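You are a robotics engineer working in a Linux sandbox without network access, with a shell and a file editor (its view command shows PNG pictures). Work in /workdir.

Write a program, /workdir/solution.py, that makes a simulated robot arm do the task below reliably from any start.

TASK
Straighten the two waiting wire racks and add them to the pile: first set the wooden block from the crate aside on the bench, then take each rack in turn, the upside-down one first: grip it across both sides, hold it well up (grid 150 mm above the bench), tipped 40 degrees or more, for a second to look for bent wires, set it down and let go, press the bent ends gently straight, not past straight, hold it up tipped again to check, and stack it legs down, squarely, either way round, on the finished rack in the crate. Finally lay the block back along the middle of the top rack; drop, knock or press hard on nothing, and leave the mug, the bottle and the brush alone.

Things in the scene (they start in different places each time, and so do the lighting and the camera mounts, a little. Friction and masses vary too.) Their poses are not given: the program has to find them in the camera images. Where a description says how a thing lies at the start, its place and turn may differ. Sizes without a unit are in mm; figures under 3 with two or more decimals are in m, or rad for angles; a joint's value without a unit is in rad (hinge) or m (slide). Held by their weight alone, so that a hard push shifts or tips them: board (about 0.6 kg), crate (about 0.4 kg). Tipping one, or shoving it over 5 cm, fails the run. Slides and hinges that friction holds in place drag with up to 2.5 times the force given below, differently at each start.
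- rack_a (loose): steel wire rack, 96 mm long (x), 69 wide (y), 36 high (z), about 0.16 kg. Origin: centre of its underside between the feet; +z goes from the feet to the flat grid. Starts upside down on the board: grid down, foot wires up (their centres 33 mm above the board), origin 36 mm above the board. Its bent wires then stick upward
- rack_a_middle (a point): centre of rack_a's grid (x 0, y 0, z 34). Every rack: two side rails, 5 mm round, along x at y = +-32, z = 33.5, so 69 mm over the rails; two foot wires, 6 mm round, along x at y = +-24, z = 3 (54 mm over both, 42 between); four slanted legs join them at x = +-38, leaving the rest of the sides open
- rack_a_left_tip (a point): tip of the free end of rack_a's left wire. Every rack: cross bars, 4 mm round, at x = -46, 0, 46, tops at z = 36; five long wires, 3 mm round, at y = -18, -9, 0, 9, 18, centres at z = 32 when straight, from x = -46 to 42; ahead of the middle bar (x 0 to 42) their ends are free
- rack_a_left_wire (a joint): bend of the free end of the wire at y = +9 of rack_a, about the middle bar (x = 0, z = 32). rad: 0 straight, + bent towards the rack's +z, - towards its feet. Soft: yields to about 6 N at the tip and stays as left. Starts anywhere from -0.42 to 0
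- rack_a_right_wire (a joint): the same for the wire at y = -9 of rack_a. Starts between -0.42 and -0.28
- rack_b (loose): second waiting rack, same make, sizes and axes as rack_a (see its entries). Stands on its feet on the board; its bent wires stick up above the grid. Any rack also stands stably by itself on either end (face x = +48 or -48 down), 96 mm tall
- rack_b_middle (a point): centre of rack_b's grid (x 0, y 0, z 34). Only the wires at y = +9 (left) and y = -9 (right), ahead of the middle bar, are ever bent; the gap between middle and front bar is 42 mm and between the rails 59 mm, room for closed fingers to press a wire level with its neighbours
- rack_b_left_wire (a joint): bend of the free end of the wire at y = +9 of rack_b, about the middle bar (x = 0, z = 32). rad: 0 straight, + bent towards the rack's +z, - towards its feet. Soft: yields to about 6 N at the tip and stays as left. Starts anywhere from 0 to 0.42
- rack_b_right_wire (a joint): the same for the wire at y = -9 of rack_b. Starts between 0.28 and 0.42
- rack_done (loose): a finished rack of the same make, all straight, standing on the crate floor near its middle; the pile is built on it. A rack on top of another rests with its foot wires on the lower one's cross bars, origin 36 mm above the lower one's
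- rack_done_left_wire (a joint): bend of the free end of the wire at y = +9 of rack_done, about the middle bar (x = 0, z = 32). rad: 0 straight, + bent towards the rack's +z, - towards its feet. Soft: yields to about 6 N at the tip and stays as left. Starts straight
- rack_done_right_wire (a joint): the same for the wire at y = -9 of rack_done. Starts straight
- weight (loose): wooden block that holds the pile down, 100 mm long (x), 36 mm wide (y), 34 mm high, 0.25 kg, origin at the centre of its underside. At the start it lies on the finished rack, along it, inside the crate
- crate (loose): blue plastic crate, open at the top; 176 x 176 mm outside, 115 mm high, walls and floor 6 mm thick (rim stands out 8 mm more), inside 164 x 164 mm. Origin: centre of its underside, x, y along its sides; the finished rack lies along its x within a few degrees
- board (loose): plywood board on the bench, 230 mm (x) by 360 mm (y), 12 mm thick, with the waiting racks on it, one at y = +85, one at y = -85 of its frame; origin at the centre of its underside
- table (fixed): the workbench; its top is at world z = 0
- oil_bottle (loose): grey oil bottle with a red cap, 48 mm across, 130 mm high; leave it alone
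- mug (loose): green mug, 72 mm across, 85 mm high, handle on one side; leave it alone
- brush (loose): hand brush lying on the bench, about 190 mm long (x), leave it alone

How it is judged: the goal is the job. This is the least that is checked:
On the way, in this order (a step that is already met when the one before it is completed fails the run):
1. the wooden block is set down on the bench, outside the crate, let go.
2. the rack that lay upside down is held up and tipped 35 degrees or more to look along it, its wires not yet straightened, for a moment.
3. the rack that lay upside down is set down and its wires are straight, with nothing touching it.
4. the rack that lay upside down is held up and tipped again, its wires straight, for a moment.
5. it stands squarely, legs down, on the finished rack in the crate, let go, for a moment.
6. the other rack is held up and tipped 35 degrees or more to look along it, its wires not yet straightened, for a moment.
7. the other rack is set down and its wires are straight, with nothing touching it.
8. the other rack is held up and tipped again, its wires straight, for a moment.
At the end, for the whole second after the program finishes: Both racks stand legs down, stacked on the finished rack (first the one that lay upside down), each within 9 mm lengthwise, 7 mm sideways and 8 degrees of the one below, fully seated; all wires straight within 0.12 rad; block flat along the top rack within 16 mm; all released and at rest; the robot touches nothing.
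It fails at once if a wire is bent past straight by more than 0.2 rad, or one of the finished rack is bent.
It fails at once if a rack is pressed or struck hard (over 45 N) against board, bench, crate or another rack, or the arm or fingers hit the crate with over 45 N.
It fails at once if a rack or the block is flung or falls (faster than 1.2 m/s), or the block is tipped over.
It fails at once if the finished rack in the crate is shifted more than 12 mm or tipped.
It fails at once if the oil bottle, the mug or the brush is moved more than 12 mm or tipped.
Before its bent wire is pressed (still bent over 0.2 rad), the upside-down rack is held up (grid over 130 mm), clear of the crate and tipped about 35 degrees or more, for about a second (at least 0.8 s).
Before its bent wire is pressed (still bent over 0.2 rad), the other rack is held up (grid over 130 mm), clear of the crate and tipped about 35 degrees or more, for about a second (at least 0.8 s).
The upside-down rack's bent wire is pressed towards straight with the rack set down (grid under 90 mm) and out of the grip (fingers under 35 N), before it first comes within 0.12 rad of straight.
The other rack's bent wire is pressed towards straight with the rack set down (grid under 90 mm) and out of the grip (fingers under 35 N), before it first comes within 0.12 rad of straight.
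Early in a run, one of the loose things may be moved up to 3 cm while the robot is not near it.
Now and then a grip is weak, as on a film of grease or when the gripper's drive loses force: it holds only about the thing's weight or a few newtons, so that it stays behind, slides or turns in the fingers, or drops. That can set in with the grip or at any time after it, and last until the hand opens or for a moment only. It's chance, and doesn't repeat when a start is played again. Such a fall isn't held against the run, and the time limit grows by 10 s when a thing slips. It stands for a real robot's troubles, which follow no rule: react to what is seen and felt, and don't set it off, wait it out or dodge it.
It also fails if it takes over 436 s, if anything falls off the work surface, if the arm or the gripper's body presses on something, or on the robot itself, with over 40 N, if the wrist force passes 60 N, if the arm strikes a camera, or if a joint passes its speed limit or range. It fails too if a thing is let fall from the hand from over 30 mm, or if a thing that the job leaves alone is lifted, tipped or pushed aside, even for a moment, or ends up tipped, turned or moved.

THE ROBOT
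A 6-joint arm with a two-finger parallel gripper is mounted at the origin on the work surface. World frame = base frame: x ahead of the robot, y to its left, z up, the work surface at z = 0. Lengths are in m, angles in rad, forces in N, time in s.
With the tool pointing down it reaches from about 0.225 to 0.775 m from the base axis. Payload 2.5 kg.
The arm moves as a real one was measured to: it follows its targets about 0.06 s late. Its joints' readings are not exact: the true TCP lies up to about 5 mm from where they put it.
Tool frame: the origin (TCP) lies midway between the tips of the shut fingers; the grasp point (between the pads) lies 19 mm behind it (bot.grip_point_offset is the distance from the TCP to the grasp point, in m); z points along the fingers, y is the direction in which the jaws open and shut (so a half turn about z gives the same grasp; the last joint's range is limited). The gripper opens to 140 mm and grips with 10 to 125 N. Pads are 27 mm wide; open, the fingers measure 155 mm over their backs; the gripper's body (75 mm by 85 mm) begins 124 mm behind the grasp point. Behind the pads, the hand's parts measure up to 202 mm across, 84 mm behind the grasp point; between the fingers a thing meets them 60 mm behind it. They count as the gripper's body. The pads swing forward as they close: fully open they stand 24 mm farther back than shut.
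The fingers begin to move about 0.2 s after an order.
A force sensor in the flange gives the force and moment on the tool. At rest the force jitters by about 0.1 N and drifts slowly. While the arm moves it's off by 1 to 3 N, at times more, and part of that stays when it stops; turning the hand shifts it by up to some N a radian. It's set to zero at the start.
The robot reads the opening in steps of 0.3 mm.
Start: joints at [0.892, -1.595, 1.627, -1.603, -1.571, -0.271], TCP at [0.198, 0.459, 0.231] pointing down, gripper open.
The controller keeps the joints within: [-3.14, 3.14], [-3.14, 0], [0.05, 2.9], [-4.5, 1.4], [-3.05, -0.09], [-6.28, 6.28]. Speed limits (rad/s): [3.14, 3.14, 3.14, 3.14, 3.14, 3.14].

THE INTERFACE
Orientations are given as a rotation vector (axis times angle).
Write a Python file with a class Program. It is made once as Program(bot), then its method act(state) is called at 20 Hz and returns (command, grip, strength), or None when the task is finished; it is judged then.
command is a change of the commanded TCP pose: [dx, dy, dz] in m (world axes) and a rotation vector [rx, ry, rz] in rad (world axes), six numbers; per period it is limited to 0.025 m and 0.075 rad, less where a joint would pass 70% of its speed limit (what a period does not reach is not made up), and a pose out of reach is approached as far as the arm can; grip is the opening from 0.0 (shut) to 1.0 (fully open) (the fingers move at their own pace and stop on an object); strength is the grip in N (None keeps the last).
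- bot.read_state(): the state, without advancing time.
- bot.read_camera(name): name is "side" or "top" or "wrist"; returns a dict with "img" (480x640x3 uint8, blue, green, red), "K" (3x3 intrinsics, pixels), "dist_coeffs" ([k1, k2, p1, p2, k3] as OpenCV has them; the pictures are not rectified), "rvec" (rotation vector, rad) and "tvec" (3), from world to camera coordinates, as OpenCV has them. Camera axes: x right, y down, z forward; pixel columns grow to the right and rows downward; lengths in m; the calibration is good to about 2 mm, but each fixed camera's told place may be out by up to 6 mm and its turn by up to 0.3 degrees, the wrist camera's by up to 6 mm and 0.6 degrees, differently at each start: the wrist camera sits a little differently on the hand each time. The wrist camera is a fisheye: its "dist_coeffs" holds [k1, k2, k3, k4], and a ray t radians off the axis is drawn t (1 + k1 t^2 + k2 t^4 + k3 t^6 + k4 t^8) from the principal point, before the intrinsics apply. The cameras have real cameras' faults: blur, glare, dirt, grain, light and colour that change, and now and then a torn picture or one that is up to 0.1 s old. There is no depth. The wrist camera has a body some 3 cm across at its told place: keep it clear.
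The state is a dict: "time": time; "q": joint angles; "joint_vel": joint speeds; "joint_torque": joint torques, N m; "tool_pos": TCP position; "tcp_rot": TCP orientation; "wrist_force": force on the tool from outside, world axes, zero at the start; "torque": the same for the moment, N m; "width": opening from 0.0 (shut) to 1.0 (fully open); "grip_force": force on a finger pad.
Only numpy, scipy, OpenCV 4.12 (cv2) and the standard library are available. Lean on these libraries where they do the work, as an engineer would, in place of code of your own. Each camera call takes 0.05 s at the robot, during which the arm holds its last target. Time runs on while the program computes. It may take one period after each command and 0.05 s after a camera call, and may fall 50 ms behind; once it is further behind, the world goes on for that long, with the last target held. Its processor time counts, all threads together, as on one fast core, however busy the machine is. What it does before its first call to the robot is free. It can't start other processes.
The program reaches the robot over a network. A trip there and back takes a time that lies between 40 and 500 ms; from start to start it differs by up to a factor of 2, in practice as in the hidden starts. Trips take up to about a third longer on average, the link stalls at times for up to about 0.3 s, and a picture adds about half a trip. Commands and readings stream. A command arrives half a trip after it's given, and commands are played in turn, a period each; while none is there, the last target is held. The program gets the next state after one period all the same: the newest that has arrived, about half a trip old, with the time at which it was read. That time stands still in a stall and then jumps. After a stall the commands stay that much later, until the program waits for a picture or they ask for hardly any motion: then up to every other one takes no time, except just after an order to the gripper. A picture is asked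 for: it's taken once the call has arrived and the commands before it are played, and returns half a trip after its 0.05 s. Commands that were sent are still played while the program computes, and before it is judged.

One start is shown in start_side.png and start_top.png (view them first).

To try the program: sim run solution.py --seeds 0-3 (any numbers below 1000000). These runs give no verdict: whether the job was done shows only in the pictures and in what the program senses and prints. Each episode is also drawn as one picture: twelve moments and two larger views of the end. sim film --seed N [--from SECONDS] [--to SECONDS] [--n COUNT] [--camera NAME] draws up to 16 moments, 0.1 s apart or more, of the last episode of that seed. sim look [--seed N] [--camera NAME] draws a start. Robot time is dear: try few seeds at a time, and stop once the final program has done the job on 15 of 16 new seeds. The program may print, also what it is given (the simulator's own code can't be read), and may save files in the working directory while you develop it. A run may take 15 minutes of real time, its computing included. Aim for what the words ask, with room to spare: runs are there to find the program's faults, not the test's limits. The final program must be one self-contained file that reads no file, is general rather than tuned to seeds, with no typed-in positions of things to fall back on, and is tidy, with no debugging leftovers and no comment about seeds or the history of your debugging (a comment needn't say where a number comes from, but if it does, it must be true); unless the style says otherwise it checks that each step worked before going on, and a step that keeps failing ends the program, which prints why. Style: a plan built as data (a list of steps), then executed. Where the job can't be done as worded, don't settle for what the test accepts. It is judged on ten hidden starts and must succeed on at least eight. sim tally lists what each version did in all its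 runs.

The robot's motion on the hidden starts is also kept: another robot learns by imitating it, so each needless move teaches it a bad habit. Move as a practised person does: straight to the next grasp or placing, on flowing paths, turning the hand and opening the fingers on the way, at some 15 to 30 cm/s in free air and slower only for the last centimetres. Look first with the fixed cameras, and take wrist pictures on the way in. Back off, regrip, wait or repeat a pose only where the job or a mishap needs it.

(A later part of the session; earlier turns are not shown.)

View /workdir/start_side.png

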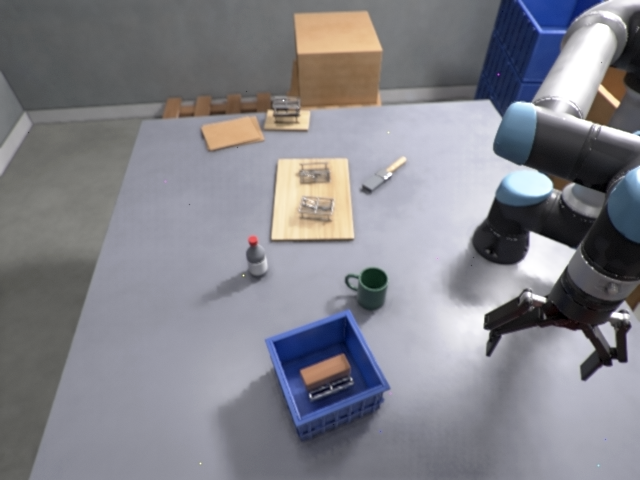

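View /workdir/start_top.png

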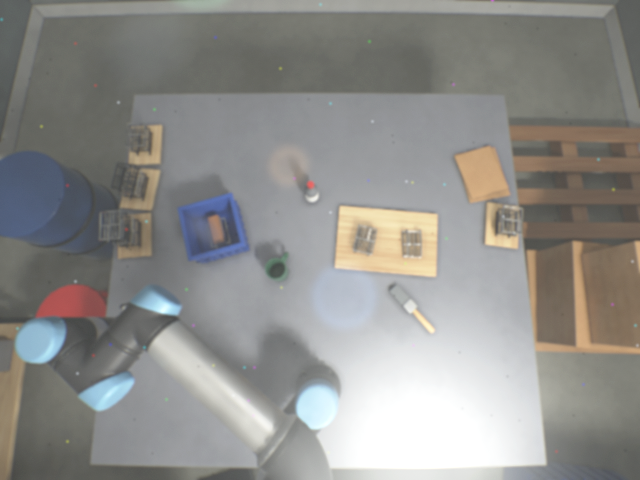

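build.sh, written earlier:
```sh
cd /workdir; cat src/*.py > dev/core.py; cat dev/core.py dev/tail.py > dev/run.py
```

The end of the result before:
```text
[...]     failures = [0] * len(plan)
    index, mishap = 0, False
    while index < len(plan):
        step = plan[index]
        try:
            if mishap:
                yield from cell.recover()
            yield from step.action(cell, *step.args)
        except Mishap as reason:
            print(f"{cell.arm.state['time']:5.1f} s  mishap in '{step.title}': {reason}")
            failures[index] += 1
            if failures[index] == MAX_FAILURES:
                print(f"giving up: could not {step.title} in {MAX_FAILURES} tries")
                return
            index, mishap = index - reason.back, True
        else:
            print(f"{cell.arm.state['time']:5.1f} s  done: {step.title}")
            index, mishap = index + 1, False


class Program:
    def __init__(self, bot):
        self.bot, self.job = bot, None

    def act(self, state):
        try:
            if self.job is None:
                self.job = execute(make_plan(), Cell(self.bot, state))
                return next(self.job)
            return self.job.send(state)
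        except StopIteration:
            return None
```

```bash
cd /workdir && ls && cat dev/build.sh && sed -n 1,520p solution.py
```

```bash
cd /workdir && sed -n 520,1000p solution.py
```

```bash
cd /workdir && sed -n 1000,1500p solution.py
```

```text
data
dev
log1.txt
log2.txt
log3.txt
log4.txt
logx1.txt
logx2.txt
logx3.txt
logx4.txt
m.png
m2.png
p.png
p1.png
pics
solution.py
src
start_side.png
start_top.png
cd /workdir; cat src/*.py > dev/core.py; cat dev/core.py dev/tail.py > dev/run.py
cat src/*.py | grep -v '^ *trace(' > solution.py
"""Straighten two wire racks and add them to the pile in the crate.

The fixed cameras give the layout. The wrist camera, calibrated on the robot's own fingertips,
gives exact poses by drawing a model of each thing and matching it to the picture. The job is a
list of steps (see `make_plan`); each step checks its result, and after a mishap the thing is
found again and the step repeated.

Units are m, rad, N and s. Poses are 4 x 4 matrices.
"""
import itertools
from dataclasses import dataclass, field
from functools import cached_property
from typing import Callable

import cv2
import numpy as np
from numpy import radians
from numpy.linalg import inv, norm
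from scipy import ndimage
from scipy.spatial.transform import Rotation, Slerp

cv2.setNumThreads(1)

MM = 0.001
PERIOD = 0.05

BOARD_SIZE, BOARD_TOP, RACK_SLOT = (0.230, 0.360), 0.012, 0.085
CRATE_RIM, CRATE_INSIDE, CRATE_HEIGHT, CRATE_FLOOR = 0.192, 0.164, 0.115, 0.006
BLOCK_SIZE = np.array([0.100, 0.036, 0.034])
RACK_HEIGHT, RACK_MIDDLE = 0.036, np.array([0, 0, 0.018])
RAIL_SPAN, RAIL_Z, FOOT_SPAN, FOOT_Z = 0.069, 0.0335, 0.054, 0.003
WIRE_Y, WIRE_Z, WIRE_LENGTH, WIRE_RADIUS = (0.009, -0.009), 0.032, 0.042, 0.0015
MAX_OPENING, PAD_WIDTH, PAD_THICKNESS = 0.140, 0.027, 0.0075


class Mishap(Exception):
    """A step's check failed; `back` says how many steps before it must be done again."""

    def __init__(self, reason, back=0):
        super().__init__(reason)
        self.back = back


# ---------------------------------------------------------------- geometry

def pose(position=(0, 0, 0), rotvec=(0, 0, 0)):
    T = np.eye(4)
    T[:3, :3] = cv2.Rodrigues(np.array(rotvec, float))[0]
    T[:3, 3] = position
    return T


def shift(x=0.0, y=0.0, z=0.0):
    return pose((x, y, z))


def turn(axis, angle):
    return pose(rotvec=np.eye(3)["xyz".index(axis)] * angle)


def apply(T, points):
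    return np.asarray(points) @ T[:3, :3].T + T[:3, 3]


def about(point, T):
    """The motion T, carried out about `point`."""
    return pose(point) @ T @ pose(-np.asarray(point))


def angle_between(A, B):
    return np.arccos(np.clip((np.sum(A[:3, :3] * B[:3, :3]) - 1) / 2, -1, 1))


def heading(T, axis=0):
    return np.arctan2(T[1, axis], T[0, axis])


def wrap(angle, period=2 * np.pi):
    return (angle + period / 2) % period - period / 2


def box(xs, ys, zs):
    return np.array(list(itertools.product(xs, ys, zs)), float)


# ---------------------------------------------------------------- models
# A solid is (points, radius): a rod between two points or, with radius 0, a convex hull.

def rack_frame():
    rods = [([(x, -32, 34), (x, 32, 34)], 2) for x in (-46, 0, 46)]
    rods += [([(-46, y, 32), (0 if abs(y) == 9 else 41, y, 32)], 1.5) for y in (-18, -9, 0, 9, 18)]
    for side in (-1, 1):
        rods += [([(-45.5, 32 * side, 33.5), (45.5, 32 * side, 33.5)], 2.5),
                 ([(-45, 24 * side, 3), (45, 24 * side, 3)], 3)]
        rods += [([(x, 24 * side, 3), (x, 32 * side, 33.5)], 1.5) for x in (-38, 38)]
    return [(np.array(ends) * MM, radius * MM) for ends, radius in rods]


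RACK_FRAME = rack_frame()
RACK_ENDS = np.array([ends for ends, _ in RACK_FRAME])
RACK_RADII = np.array([radius for _, radius in RACK_FRAME])
BLOCK_CORNERS = box((-0.5, 0.5), (-0.5, 0.5), (0, 1)) * BLOCK_SIZE
BLOCK_OUTLINE = BLOCK_CORNERS - 0.5 * MM * np.sign(BLOCK_CORNERS - BLOCK_CORNERS.mean(0))  # its edges are rounded


def rack_solids(T, bends=(0, 0)):
    solids = list(zip(apply(T, RACK_ENDS), RACK_RADII))
    reach = WIRE_LENGTH - MM
    for y, bend in zip(WIRE_Y, bends):
        ends = [(0, y, WIRE_Z), (reach * np.cos(bend), y, WIRE_Z + reach * np.sin(bend))]
        solids.append((apply(T, ends), WIRE_RADIUS))
    return solids


def block_solids(T):
    return [(apply(T, BLOCK_OUTLINE), 0)]


def pad_setback(opening):
    """How far the fingertips stand behind the TCP: they swing on 100 mm links."""
    return np.sqrt(0.1 ** 2 - 0.0045 ** 2) - np.sqrt(0.1 ** 2 - (opening / 2 - 0.0045) ** 2)


def pad_solids(T, opening, grow=0.0):
    tip, x = -pad_setback(opening), PAD_WIDTH / 2 + grow
    y = np.array([-grow, PAD_THICKNESS + grow]) + opening / 2
    return [(apply(T, box((-x, x), y * side, (tip + grow, tip - 0.065))), 0) for side in (-1, 1)]


def linkage_solids(T, opening):
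    tip = -pad_setback(opening)
    solids = [(apply(T, box((-0.02, 0.02), (-0.05, 0.05), (-0.145, -0.19))), 0)]
    for side in (-1, 1):
        knuckle = box((-0.017, 0.017), (np.array([0.004, 0.036]) + opening / 2) * side, [tip - 0.056])
        root = box((-0.019, 0.019), np.array([0.010, 0.075]) * side, [-0.15])
        solids.append((apply(T, np.vstack([knuckle, root])), 0))
    return solids


# ---------------------------------------------------------------- pictures and model fitting

class Picture:
    """A camera picture with its calibration; `T` is the camera's pose in the world. A wrist
    picture also has the pose of the `hand`, and the solids of the hand that it leaves `hidden`."""

    def __init__(self, shot, fisheye=False):
        self.log = np.log(shot["img"].astype(np.float32) + 8)
        self.K, self.k = np.array(shot["K"]), np.array(shot["dist_coeffs"], float)
        self.T = inv(pose(shot["tvec"], shot["rvec"]))
        self.fisheye = fisheye
        self.hand, self.hidden = None, []

    def sample(self, points):
        """Log colour at a 2-D array of world points; NaN outside the picture."""
        x, y, z = np.moveaxis(apply(inv(self.T), points).astype(np.float32), -1, 0)
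        k = self.k.astype(np.float32)
        if self.fisheye:
            r = np.hypot(x, y) + 1e-9
            t = np.arctan2(r, z)
            gain = t / r * np.polyval([k[3], k[2], k[1], k[0], np.float32(1)], t * t)
            u, v = x * gain, y * gain
        else:
            x, y = x / z, y / z
            r2 = x * x + y * y
            gain = 1 + r2 * (k[0] + r2 * (k[1] + r2 * k[4]))
            u = x * gain + 2 * k[2] * x * y + k[3] * (r2 + 2 * x * x)
            v = y * gain + 2 * k[3] * x * y + k[2] * (r2 + 2 * y * y)
        u, v = self.K[0, 0] * u + self.K[0, 2], self.K[1, 1] * v + self.K[1, 2]
        return cv2.remap(self.log, u.astype(np.float32), v.astype(np.float32), cv2.INTER_LINEAR,
                         borderValue=(np.nan,) * 3)


def blur(image, sigma):
    return cv2.GaussianBlur(image, (0, 0), sigma)


class Patch:
    """A distortion-free cut-out of a picture around a point, against which models are matched.

    A model matches as well as its silhouette's fine detail can be explained by some mix of the
    picture's colour and edge channels, whatever the light and the background. Only pixels
    within `margin` of the solids `near` count, and none behind `hidden`; `soft` blurs for searching.
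    """
    FINE = 4

    def __init__(self, picture, centre, half, pixel=MM, near=None, margin=0.008, hidden=(), soft=0.0):
        ray = centre - picture.T[:3, 3]
        z = ray / norm(ray)
        y = np.cross(z, picture.T[:3, 0])
        y /= norm(y)
        frame = picture.T.copy()
        frame[:3, :3] = np.c_[np.cross(y, z), y, z]
        self.frame, self.to_frame = frame, inv(frame)
        self.mid = round(half / pixel)
        self.size, self.focal, self.pixel = 2 * self.mid + 1, norm(ray) / pixel, pixel
        self.sharpness = np.hypot(max(0.8 * self.focal / picture.K[0, 0], 0.5), soft / pixel)
        steps = np.arange(-self.mid, self.mid + 1) * pixel
        colour = picture.sample(centre + steps[None, :, None] * frame[:3, 0] + steps[:, None, None] * y)
        valid = np.isfinite(colour[..., 0]) & (self.draw([*picture.hidden, *hidden]) < 0.1)
        if near is not None:
            outline = self.draw([(np.vstack([points for points, _ in near]), 0)])
            valid &= ndimage.distance_transform_edt(outline < 0.5) < margin / pixel
        self.valid, self.weight = valid, valid.astype(np.float32)
        self.spread = max(3 * MM / pixel, 2.5 * self.sharpness)
        self.cover = blur(self.weight, self.spread) + 1e-3
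        blue, green, red = np.moveaxis(np.nan_to_num(colour), -1, 0)
        light = (blue + green + red) / 3
        grey = np.median(picture.log[::12, ::12, 0] - picture.log[::12, ::12, 2])
        edges = np.hypot(cv2.Sobel(light, -1, 1, 0), cv2.Sobel(light, -1, 0, 1))
        channels = [blue - red, green - light, light, np.abs(blue - red - grey), blur(np.sqrt(edges), 1.0)]
        if soft:
            channels = [blur(channel, soft / pixel) for channel in channels]
        detail = np.stack([self.detail(channel) for channel in channels], 1)
        variances, mixes = np.linalg.eigh(detail.T @ detail)
        self.basis = detail @ (mixes / np.sqrt(variances + 1e-4 * variances[-1] + 1e-9))

    def project(self, points):
        local = apply(self.to_frame, points)
        depth = np.maximum(local[:, 2:], 0.01)
        return local[:, :2] / depth * self.focal + self.mid, depth[:, 0]

    def draw(self, solids):
        canvas = np.zeros((self.size * self.FINE,) * 2, np.uint8)
        if solids:
            pixels, depth = self.project(np.vstack([points for points, _ in solids]))
            pixels = np.round(((pixels + 0.5) * self.FINE - 0.5) * 16).astype(np.int32)
            first = 0
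            for points, radius in solids:
                corners = pixels[first:first + len(points)]
                if radius:
                    width = 4 * radius * self.focal * self.FINE / (depth[first] + depth[first + 1])
                    cv2.line(canvas, *corners.tolist(), 255, max(round(width) - 1, 1), cv2.LINE_8, 4)
                else:
                    cv2.fillConvexPoly(canvas, cv2.convexHull(corners), 255, cv2.LINE_8, 4)
                first += len(points)
        return cv2.resize(canvas, (self.size,) * 2, interpolation=cv2.INTER_AREA) * np.float32(1 / 255)

    def detail(self, image):
        return (image - blur(image * self.weight, self.spread) / self.cover)[self.valid]

    def mismatch(self, solids):
        """The unexplained part of a model's silhouette; its squares sum to between 0 and 1."""
        model = self.detail(blur(self.draw(solids), self.sharpness))
        size = norm(model)
        if size < 1e-3:
            return np.full(len(model), max(len(model), 1) ** -0.5)
        return (model - self.basis @ (model @ self.basis)) / size

    def match(self, solids):
        return 1 - np.sum(self.mismatch(solids) ** 2) if self.valid.any() else 0.0

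    def slide(self, solids, reach):
        """The best match of a model slid up to `reach` across the view: (match, shift in pixels)."""
        model = blur(self.draw(solids), self.sharpness)
        model -= blur(model, self.spread)
        spectrum = self.spectrum(model / (norm(model) + 1e-6))
        match = sum(cv2.idft(cv2.mulSpectrums(channel, spectrum, 0, conjB=True), flags=cv2.DFT_SCALE) ** 2
                    for channel in self.spectra)
        n = round(reach / self.pixel)
        match = np.roll(match, (n, n), (0, 1))[:2 * n + 1, :2 * n + 1]
        _, best, _, place = cv2.minMaxLoc(match)
        return best, np.array(place) - n

    def spectrum(self, image):
        return cv2.dft(np.pad(image, (0, cv2.getOptimalDFTSize(self.size) - self.size)))

    @cached_property
    def spectra(self):
        channels = np.zeros((self.basis.shape[1], self.size, self.size), np.float32)
        channels[:, self.valid] = self.basis.T
        return [self.spectrum(channel) for channel in channels]

    def moved(self, point, pixels, normal):
        """How far `point` moves, in the plane across `normal`, when it slides by `pixels`."""
        target = (self.project(point[None])[0][0] + pixels - self.mid) / self.focal
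        eye, ray = self.frame[:3, 3], self.frame[:3, :3] @ np.r_[target, 1]
        return eye + ray * ((point - eye) @ normal) / (ray @ normal) - point


def fit(patches, model, spread, rounds=5):
    """Parameters x (1 is about 1 mm; prior 0 +- spread) at which model(x) matches best."""
    stiffness = 0.025 / np.asarray(spread, float)
    step = 0.6 * max(patch.sharpness * patch.pixel for patch in patches) / MM

    def residual(x):
        solids = model(x)
        return np.concatenate([patch.mismatch(solids) for patch in patches] + [x * stiffness])

    x = np.zeros(len(stiffness))
    r = residual(x)
    for _ in range(rounds):
        J = np.stack([residual(x + d) - residual(x - d) for d in np.eye(len(x)) * step], 1) / (2 * step)
        move = -np.linalg.solve(J.T @ J, J.T @ r)
        trials = [(x + gain * move, residual(x + gain * move)) for gain in (1, 2, 4)]
        best_x, best_r = min(trials, key=lambda trial: trial[1] @ trial[1])
        if best_r @ best_r > r @ r:
            break
        settled = np.abs(best_x - x).max() < 0.15
        x, r = best_x, best_r
        if settled:
            break
    return x, np.mean([patch.match(model(x)) for patch in patches])


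def fit_pose(patches, solids, T, middle, spread, axes=np.eye(4), rounds=5):
    """Refine the pose T of solids(T). `spread` says how freely it may move along and turn about
    the given axes, in mm (at 40 mm from the middle for turns); 0 holds it fixed."""
    free = np.flatnonzero(spread)
    centre = apply(T, middle)

    def moved(x):
        motion = np.zeros(6)
        motion[free] = x
        motion = motion.reshape(2, 3) @ axes[:3, :3].T
        return about(centre, pose(motion[0] * MM, motion[1] / 40)) @ T

    x, match = fit(patches, lambda x: solids(moved(x)), np.asarray(spread)[free], rounds)
    return moved(x), match


def search(patch, solids, poses, middle, reach, normal=np.array([0, 0, 1.0])):
    """Slide each of the poses across the view; returns them as (match, pose), best first."""
    found = []
    for T in poses:
        match, pixels = patch.slide(solids(T), reach)
        found.append((match, pose(patch.moved(apply(T, middle), pixels, normal)) @ T))
    return sorted(found, key=lambda item: -item[0])


def calibrate(picture, hand, opening):
    """The correction to the wrist camera's told pose that puts the fingertips where they show."""
    mount = inv(hand) @ picture.T
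    middle = np.array([0, 0, -pad_setback(opening) - 0.01])
    tips = apply(hand, [middle + (0, side * (opening + PAD_THICKNESS) / 2, 0) for side in (-1, 1)])
    links = linkage_solids(hand @ shift(z=0.008), opening)
    patches = [Patch(picture, tip, 0.036, 0.7 * MM, [pad], 0.012, links)
               for tip, pad in zip(tips, pad_solids(hand, opening))]

    def pads(T):
        return pad_solids(T, opening)

    forward = picture.T[:3, 2]
    starts = [pose(patch.moved(tip, patch.slide(pads(hand), 0.010)[1], forward)) @ hand
              for patch, tip in zip(patches, tips)]
    start = max(starts, key=lambda T: sum(patch.match(pads(T)) for patch in patches))
    seen, match = fit_pose(patches, pads, start, middle, (6, 6, 3, 0, 0, 0.4), picture.T, rounds=8)
    return inv(mount) @ inv(seen) @ hand @ mount, match


# ---------------------------------------------------------------- the layout, from the fixed cameras

CELL = 0.005
BENCH = np.stack(np.meshgrid(np.arange(0.05, 0.9, CELL), np.arange(-0.62, 0.62, CELL), [0.0],
                             indexing="ij"), -1)[:, :, 0]
BENCH_RADIUS = norm(BENCH, axis=-1)


@dataclass
class Obstacle:
    """Something to pass over: a rectangle at the pose T, grown by `radius`."""
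    T: np.ndarray
    height: float
    radius: float = 0.0
    size: tuple = (0.0, 0.0)

    def distance(self, points):
        outside = np.abs(apply(inv(self.T), points)[..., :2]) - np.array(self.size) / 2
        return norm(np.maximum(outside, 0), axis=-1) - self.radius


def tint(picture, height):
    """Blue, green and red maps of the plane at `height`, as log ratios to the bench's colour."""
    colour = picture.sample(BENCH + (0, 0, height))
    return np.moveaxis(np.nan_to_num(colour - np.nanmedian(colour[::4, ::4], (0, 1))), -1, 0)


def ramp(value, low, high):
    return np.clip((value - low) / (high - low), 0, 1)


def outside_rectangle(points, T, size):
    return np.max(np.abs(apply(inv(T), points)[..., :2]) - np.array(size) / 2, -1)


def best_cell(score):
    cell = np.unravel_index(np.where(BENCH_RADIUS < 0.85, score, -np.inf).argmax(), score.shape)
    return score[cell], BENCH[cell]


def find_rectangle(evidence, size, yaws):
    n = int((np.hypot(*size) / 2 + 0.02) / CELL)
    steps = np.arange(-n, n + 1) * CELL
    points = np.stack(np.meshgrid(steps, steps, [0.0], indexing="ij"), -1)[:, :, 0]
    found = []
    for yaw in yaws:
        out = outside_rectangle(points, turn("z", yaw), size)
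        kernel = np.where(out < 0, 1.0, -1.0 * (out < 0.02)) / np.sum(out < 0)
        score, place = best_cell(cv2.filter2D(evidence, -1, kernel, borderType=cv2.BORDER_CONSTANT))
        found.append((score, pose(place) @ turn("z", yaw)))
    return max(found, key=lambda item: item[0])


class Layout:
    """Where the board, the crate, the racks and the things to leave alone are, to within 2 cm."""

    def __init__(self, pictures):
        low, middle, high = ([tint(p, height) for p in pictures] for height in (BOARD_TOP, 0.06, CRATE_HEIGHT))
        wood = np.mean([ramp(r - b, 0.08, 0.18) for b, g, r in low], 0)
        blue = np.mean([ramp(b - r, 0.2, 0.35) for b, g, r in high], 0) ** 2
        green = np.mean([ramp(g - np.maximum(r, b), 0.03, 0.15) for b, g, r in middle], 0)
        red = np.mean([ramp(r - g - 2 * np.abs(g - b), 0.1, 0.4) for b, g, r in high], 0)
        board_score, self.board = find_rectangle(wood, BOARD_SIZE, radians(np.arange(-90, 90, 4)))
        crate_score, self.crate = find_rectangle(blue, (CRATE_RIM,) * 2, radians(np.arange(-45, 45, 4)))
        if board_score < 0.15 or crate_score < 0.1:
            raise Mishap("the board or the crate is not to be seen")
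        mug, bottle = best_cell(blur(green, 0.02 / CELL))[1], best_cell(blur(red, 0.01 / CELL))[1]
        self.bystanders = [Obstacle(pose(mug), 0.085, 0.065), Obstacle(pose(bottle), 0.130, 0.045)]
        self.clutter = np.all([self.not_bare(picture) for picture in pictures], 0)
        self.upside_down, self.upright = self.find_racks(pictures)

    def obstacles(self):
        return [Obstacle(self.crate, CRATE_HEIGHT, 0.005, (CRATE_RIM,) * 2), *self.bystanders]

    @staticmethod
    def not_bare(picture):
        light = np.nan_to_num(picture.sample(BENCH).mean(-1), nan=9)
        light = cv2.medianBlur(light, 3)
        contrast = cv2.morphologyEx(light, cv2.MORPH_GRADIENT, np.ones((3, 3)))
        return ndimage.binary_dilation((contrast > 0.16) | (light > np.log(260)))

    def find_racks(self, pictures):
        """The poses of the two waiting racks, the upside-down one first."""
        slots = []
        for y in (RACK_SLOT, -RACK_SLOT):
            centre = apply(self.board, (0, y, BOARD_TOP + RACK_MIDDLE[2]))
            patches = [Patch(picture, centre, 0.10, 2.5 * MM) for picture in pictures]
            faces = []
            for roll in (np.pi, 0):
                poses = [pose(centre) @ turn("z", yaw) @ turn("x", roll) @ pose(-RACK_MIDDLE)
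                         for yaw in radians(np.arange(-90, 90, 10))]
                found = [search(patch, rack_solids, poses, RACK_MIDDLE, 0.045)[0] for patch in patches]
                faces.append((sum(match for match, _ in found), max(found, key=lambda item: item[0])[1]))
            slots.append(faces)
        down, up = max([(slots[0][0], slots[1][1]), (slots[1][0], slots[0][1])],
                       key=lambda pair: pair[0][0] + pair[1][0])
        return down[1], up[1]

    def free_spot(self, towards):
        """A bare place on the bench for the block, near the crate and on the way to `towards`."""
        to_crate, to_next = norm(BENCH - self.crate[:3, 3], axis=-1), norm(BENCH - towards * (1, 1, 0), axis=-1)
        room = np.min([outside_rectangle(BENCH, self.board, BOARD_SIZE) + 0.025,
                       ndimage.distance_transform_edt(~self.clutter) * CELL + 0.045,
                       *(obstacle.distance(BENCH) for obstacle in self.obstacles())], 0)
        cost = 3 * to_crate + to_next + 40 * np.maximum(0.11 - room, 0)
        return best_cell(np.where(np.abs(BENCH_RADIUS - 0.51) < 0.17, -cost, -np.inf))[1]

    def in_crate(self, point):
        return outside_rectangle(point, self.crate, (CRATE_INSIDE,) * 2) < 0

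    def floor(self, point):
        """Height of the surface under a point."""
        if self.in_crate(point):
            return CRATE_FLOOR
        return BOARD_TOP if outside_rectangle(point, self.board, BOARD_SIZE) < 0 else 0.0


# ---------------------------------------------------------------- the arm

FAST, NEAR, SLOW = 0.28, 0.16, 0.07
TURN_SPEED, JOINT_SPEED = 1.2, 1.7
FINGER_DELAY, FINGER_SPEED = 0.24, 0.26
GRIP_FORCE = 10.0  # light, so that a held thing slides in the fingers before it is pressed hard


def interpolate(times, poses, at):
    result = np.tile(np.eye(4), (len(at), 1, 1))
    poses = np.array(poses)
    result[:, :3, :3] = Slerp(times, Rotation.from_matrix(poses[:, :3, :3]))(at).as_matrix()
    for axis in range(3):
        result[:, axis, 3] = np.interp(at, times, poses[:, axis, 3])
    return result


def posture(T):
    """The arm's shape for a hand pose: its joint angles (up to signs and offsets), and how far
    out and up from the shoulder the forearm ends."""
    wrist = apply(T, (0, 0, -0.343))
    base = np.arctan2(wrist[1], wrist[0]) - np.arcsin(0.133 / max(np.hypot(*wrist[:2]), 0.134))
    out, across = np.array([np.cos(base), np.sin(base), 0]), np.array([-np.sin(base), np.cos(base), 0])
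    link = np.cross(T[:3, 2], across)
    link /= norm(link) + 1e-9
    forearm = wrist - 0.1 * link
    far, high = forearm @ out, forearm[2] - 0.163
    elbow = np.arccos(np.clip((far ** 2 + high ** 2 - 0.425 ** 2 - 0.392 ** 2) / (2 * 0.425 * 0.392), -1, 1))
    shoulder = np.arctan2(high, far) + np.arctan2(0.392 * np.sin(elbow), 0.425 + 0.392 * np.cos(elbow))
    angles = (base, shoulder, elbow, np.arctan2(link[2], link @ out) - shoulder + elbow,
              np.arccos(np.clip(T[:3, 2] @ across, -1, 1)), np.arctan2(link @ T[:3, 1], link @ T[:3, 0]))
    return np.array(angles), far, high


def strain(T):
    """0 for a hand pose the arm takes easily; over 1 when it is stretched, folded up, low at the
    wrist or near the wrist's singularity."""
    angles, far, high = posture(T)
    excess = np.array([(np.hypot(far, high) - 0.70) / 0.06, (0.32 - far) / 0.08,
                       (0.04 - high) / 0.05, (0.5 - np.sin(angles[4])) / 0.15])
    return np.sum(np.maximum(excess, 0) ** 2)


def duration(start, end, speed):
    """Time for a straight move within the limits on speed, turning and joint speed."""
    time = max(norm(end[:3, 3] - start[:3, 3]) / speed, angle_between(start, end) / TURN_SPEED)
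    if time < 0.2:
        return time + 1e-4
    angles = [posture(T)[0] for T in interpolate([0, 1], [start, end], np.linspace(0, 1, 7))]
    return max(time, 6 * np.abs(wrap(np.diff(angles, axis=0))).max() / JOINT_SPEED)


class Arm:
    """Turns waypoints into commands. Methods that take time are generators: they yield a command
```

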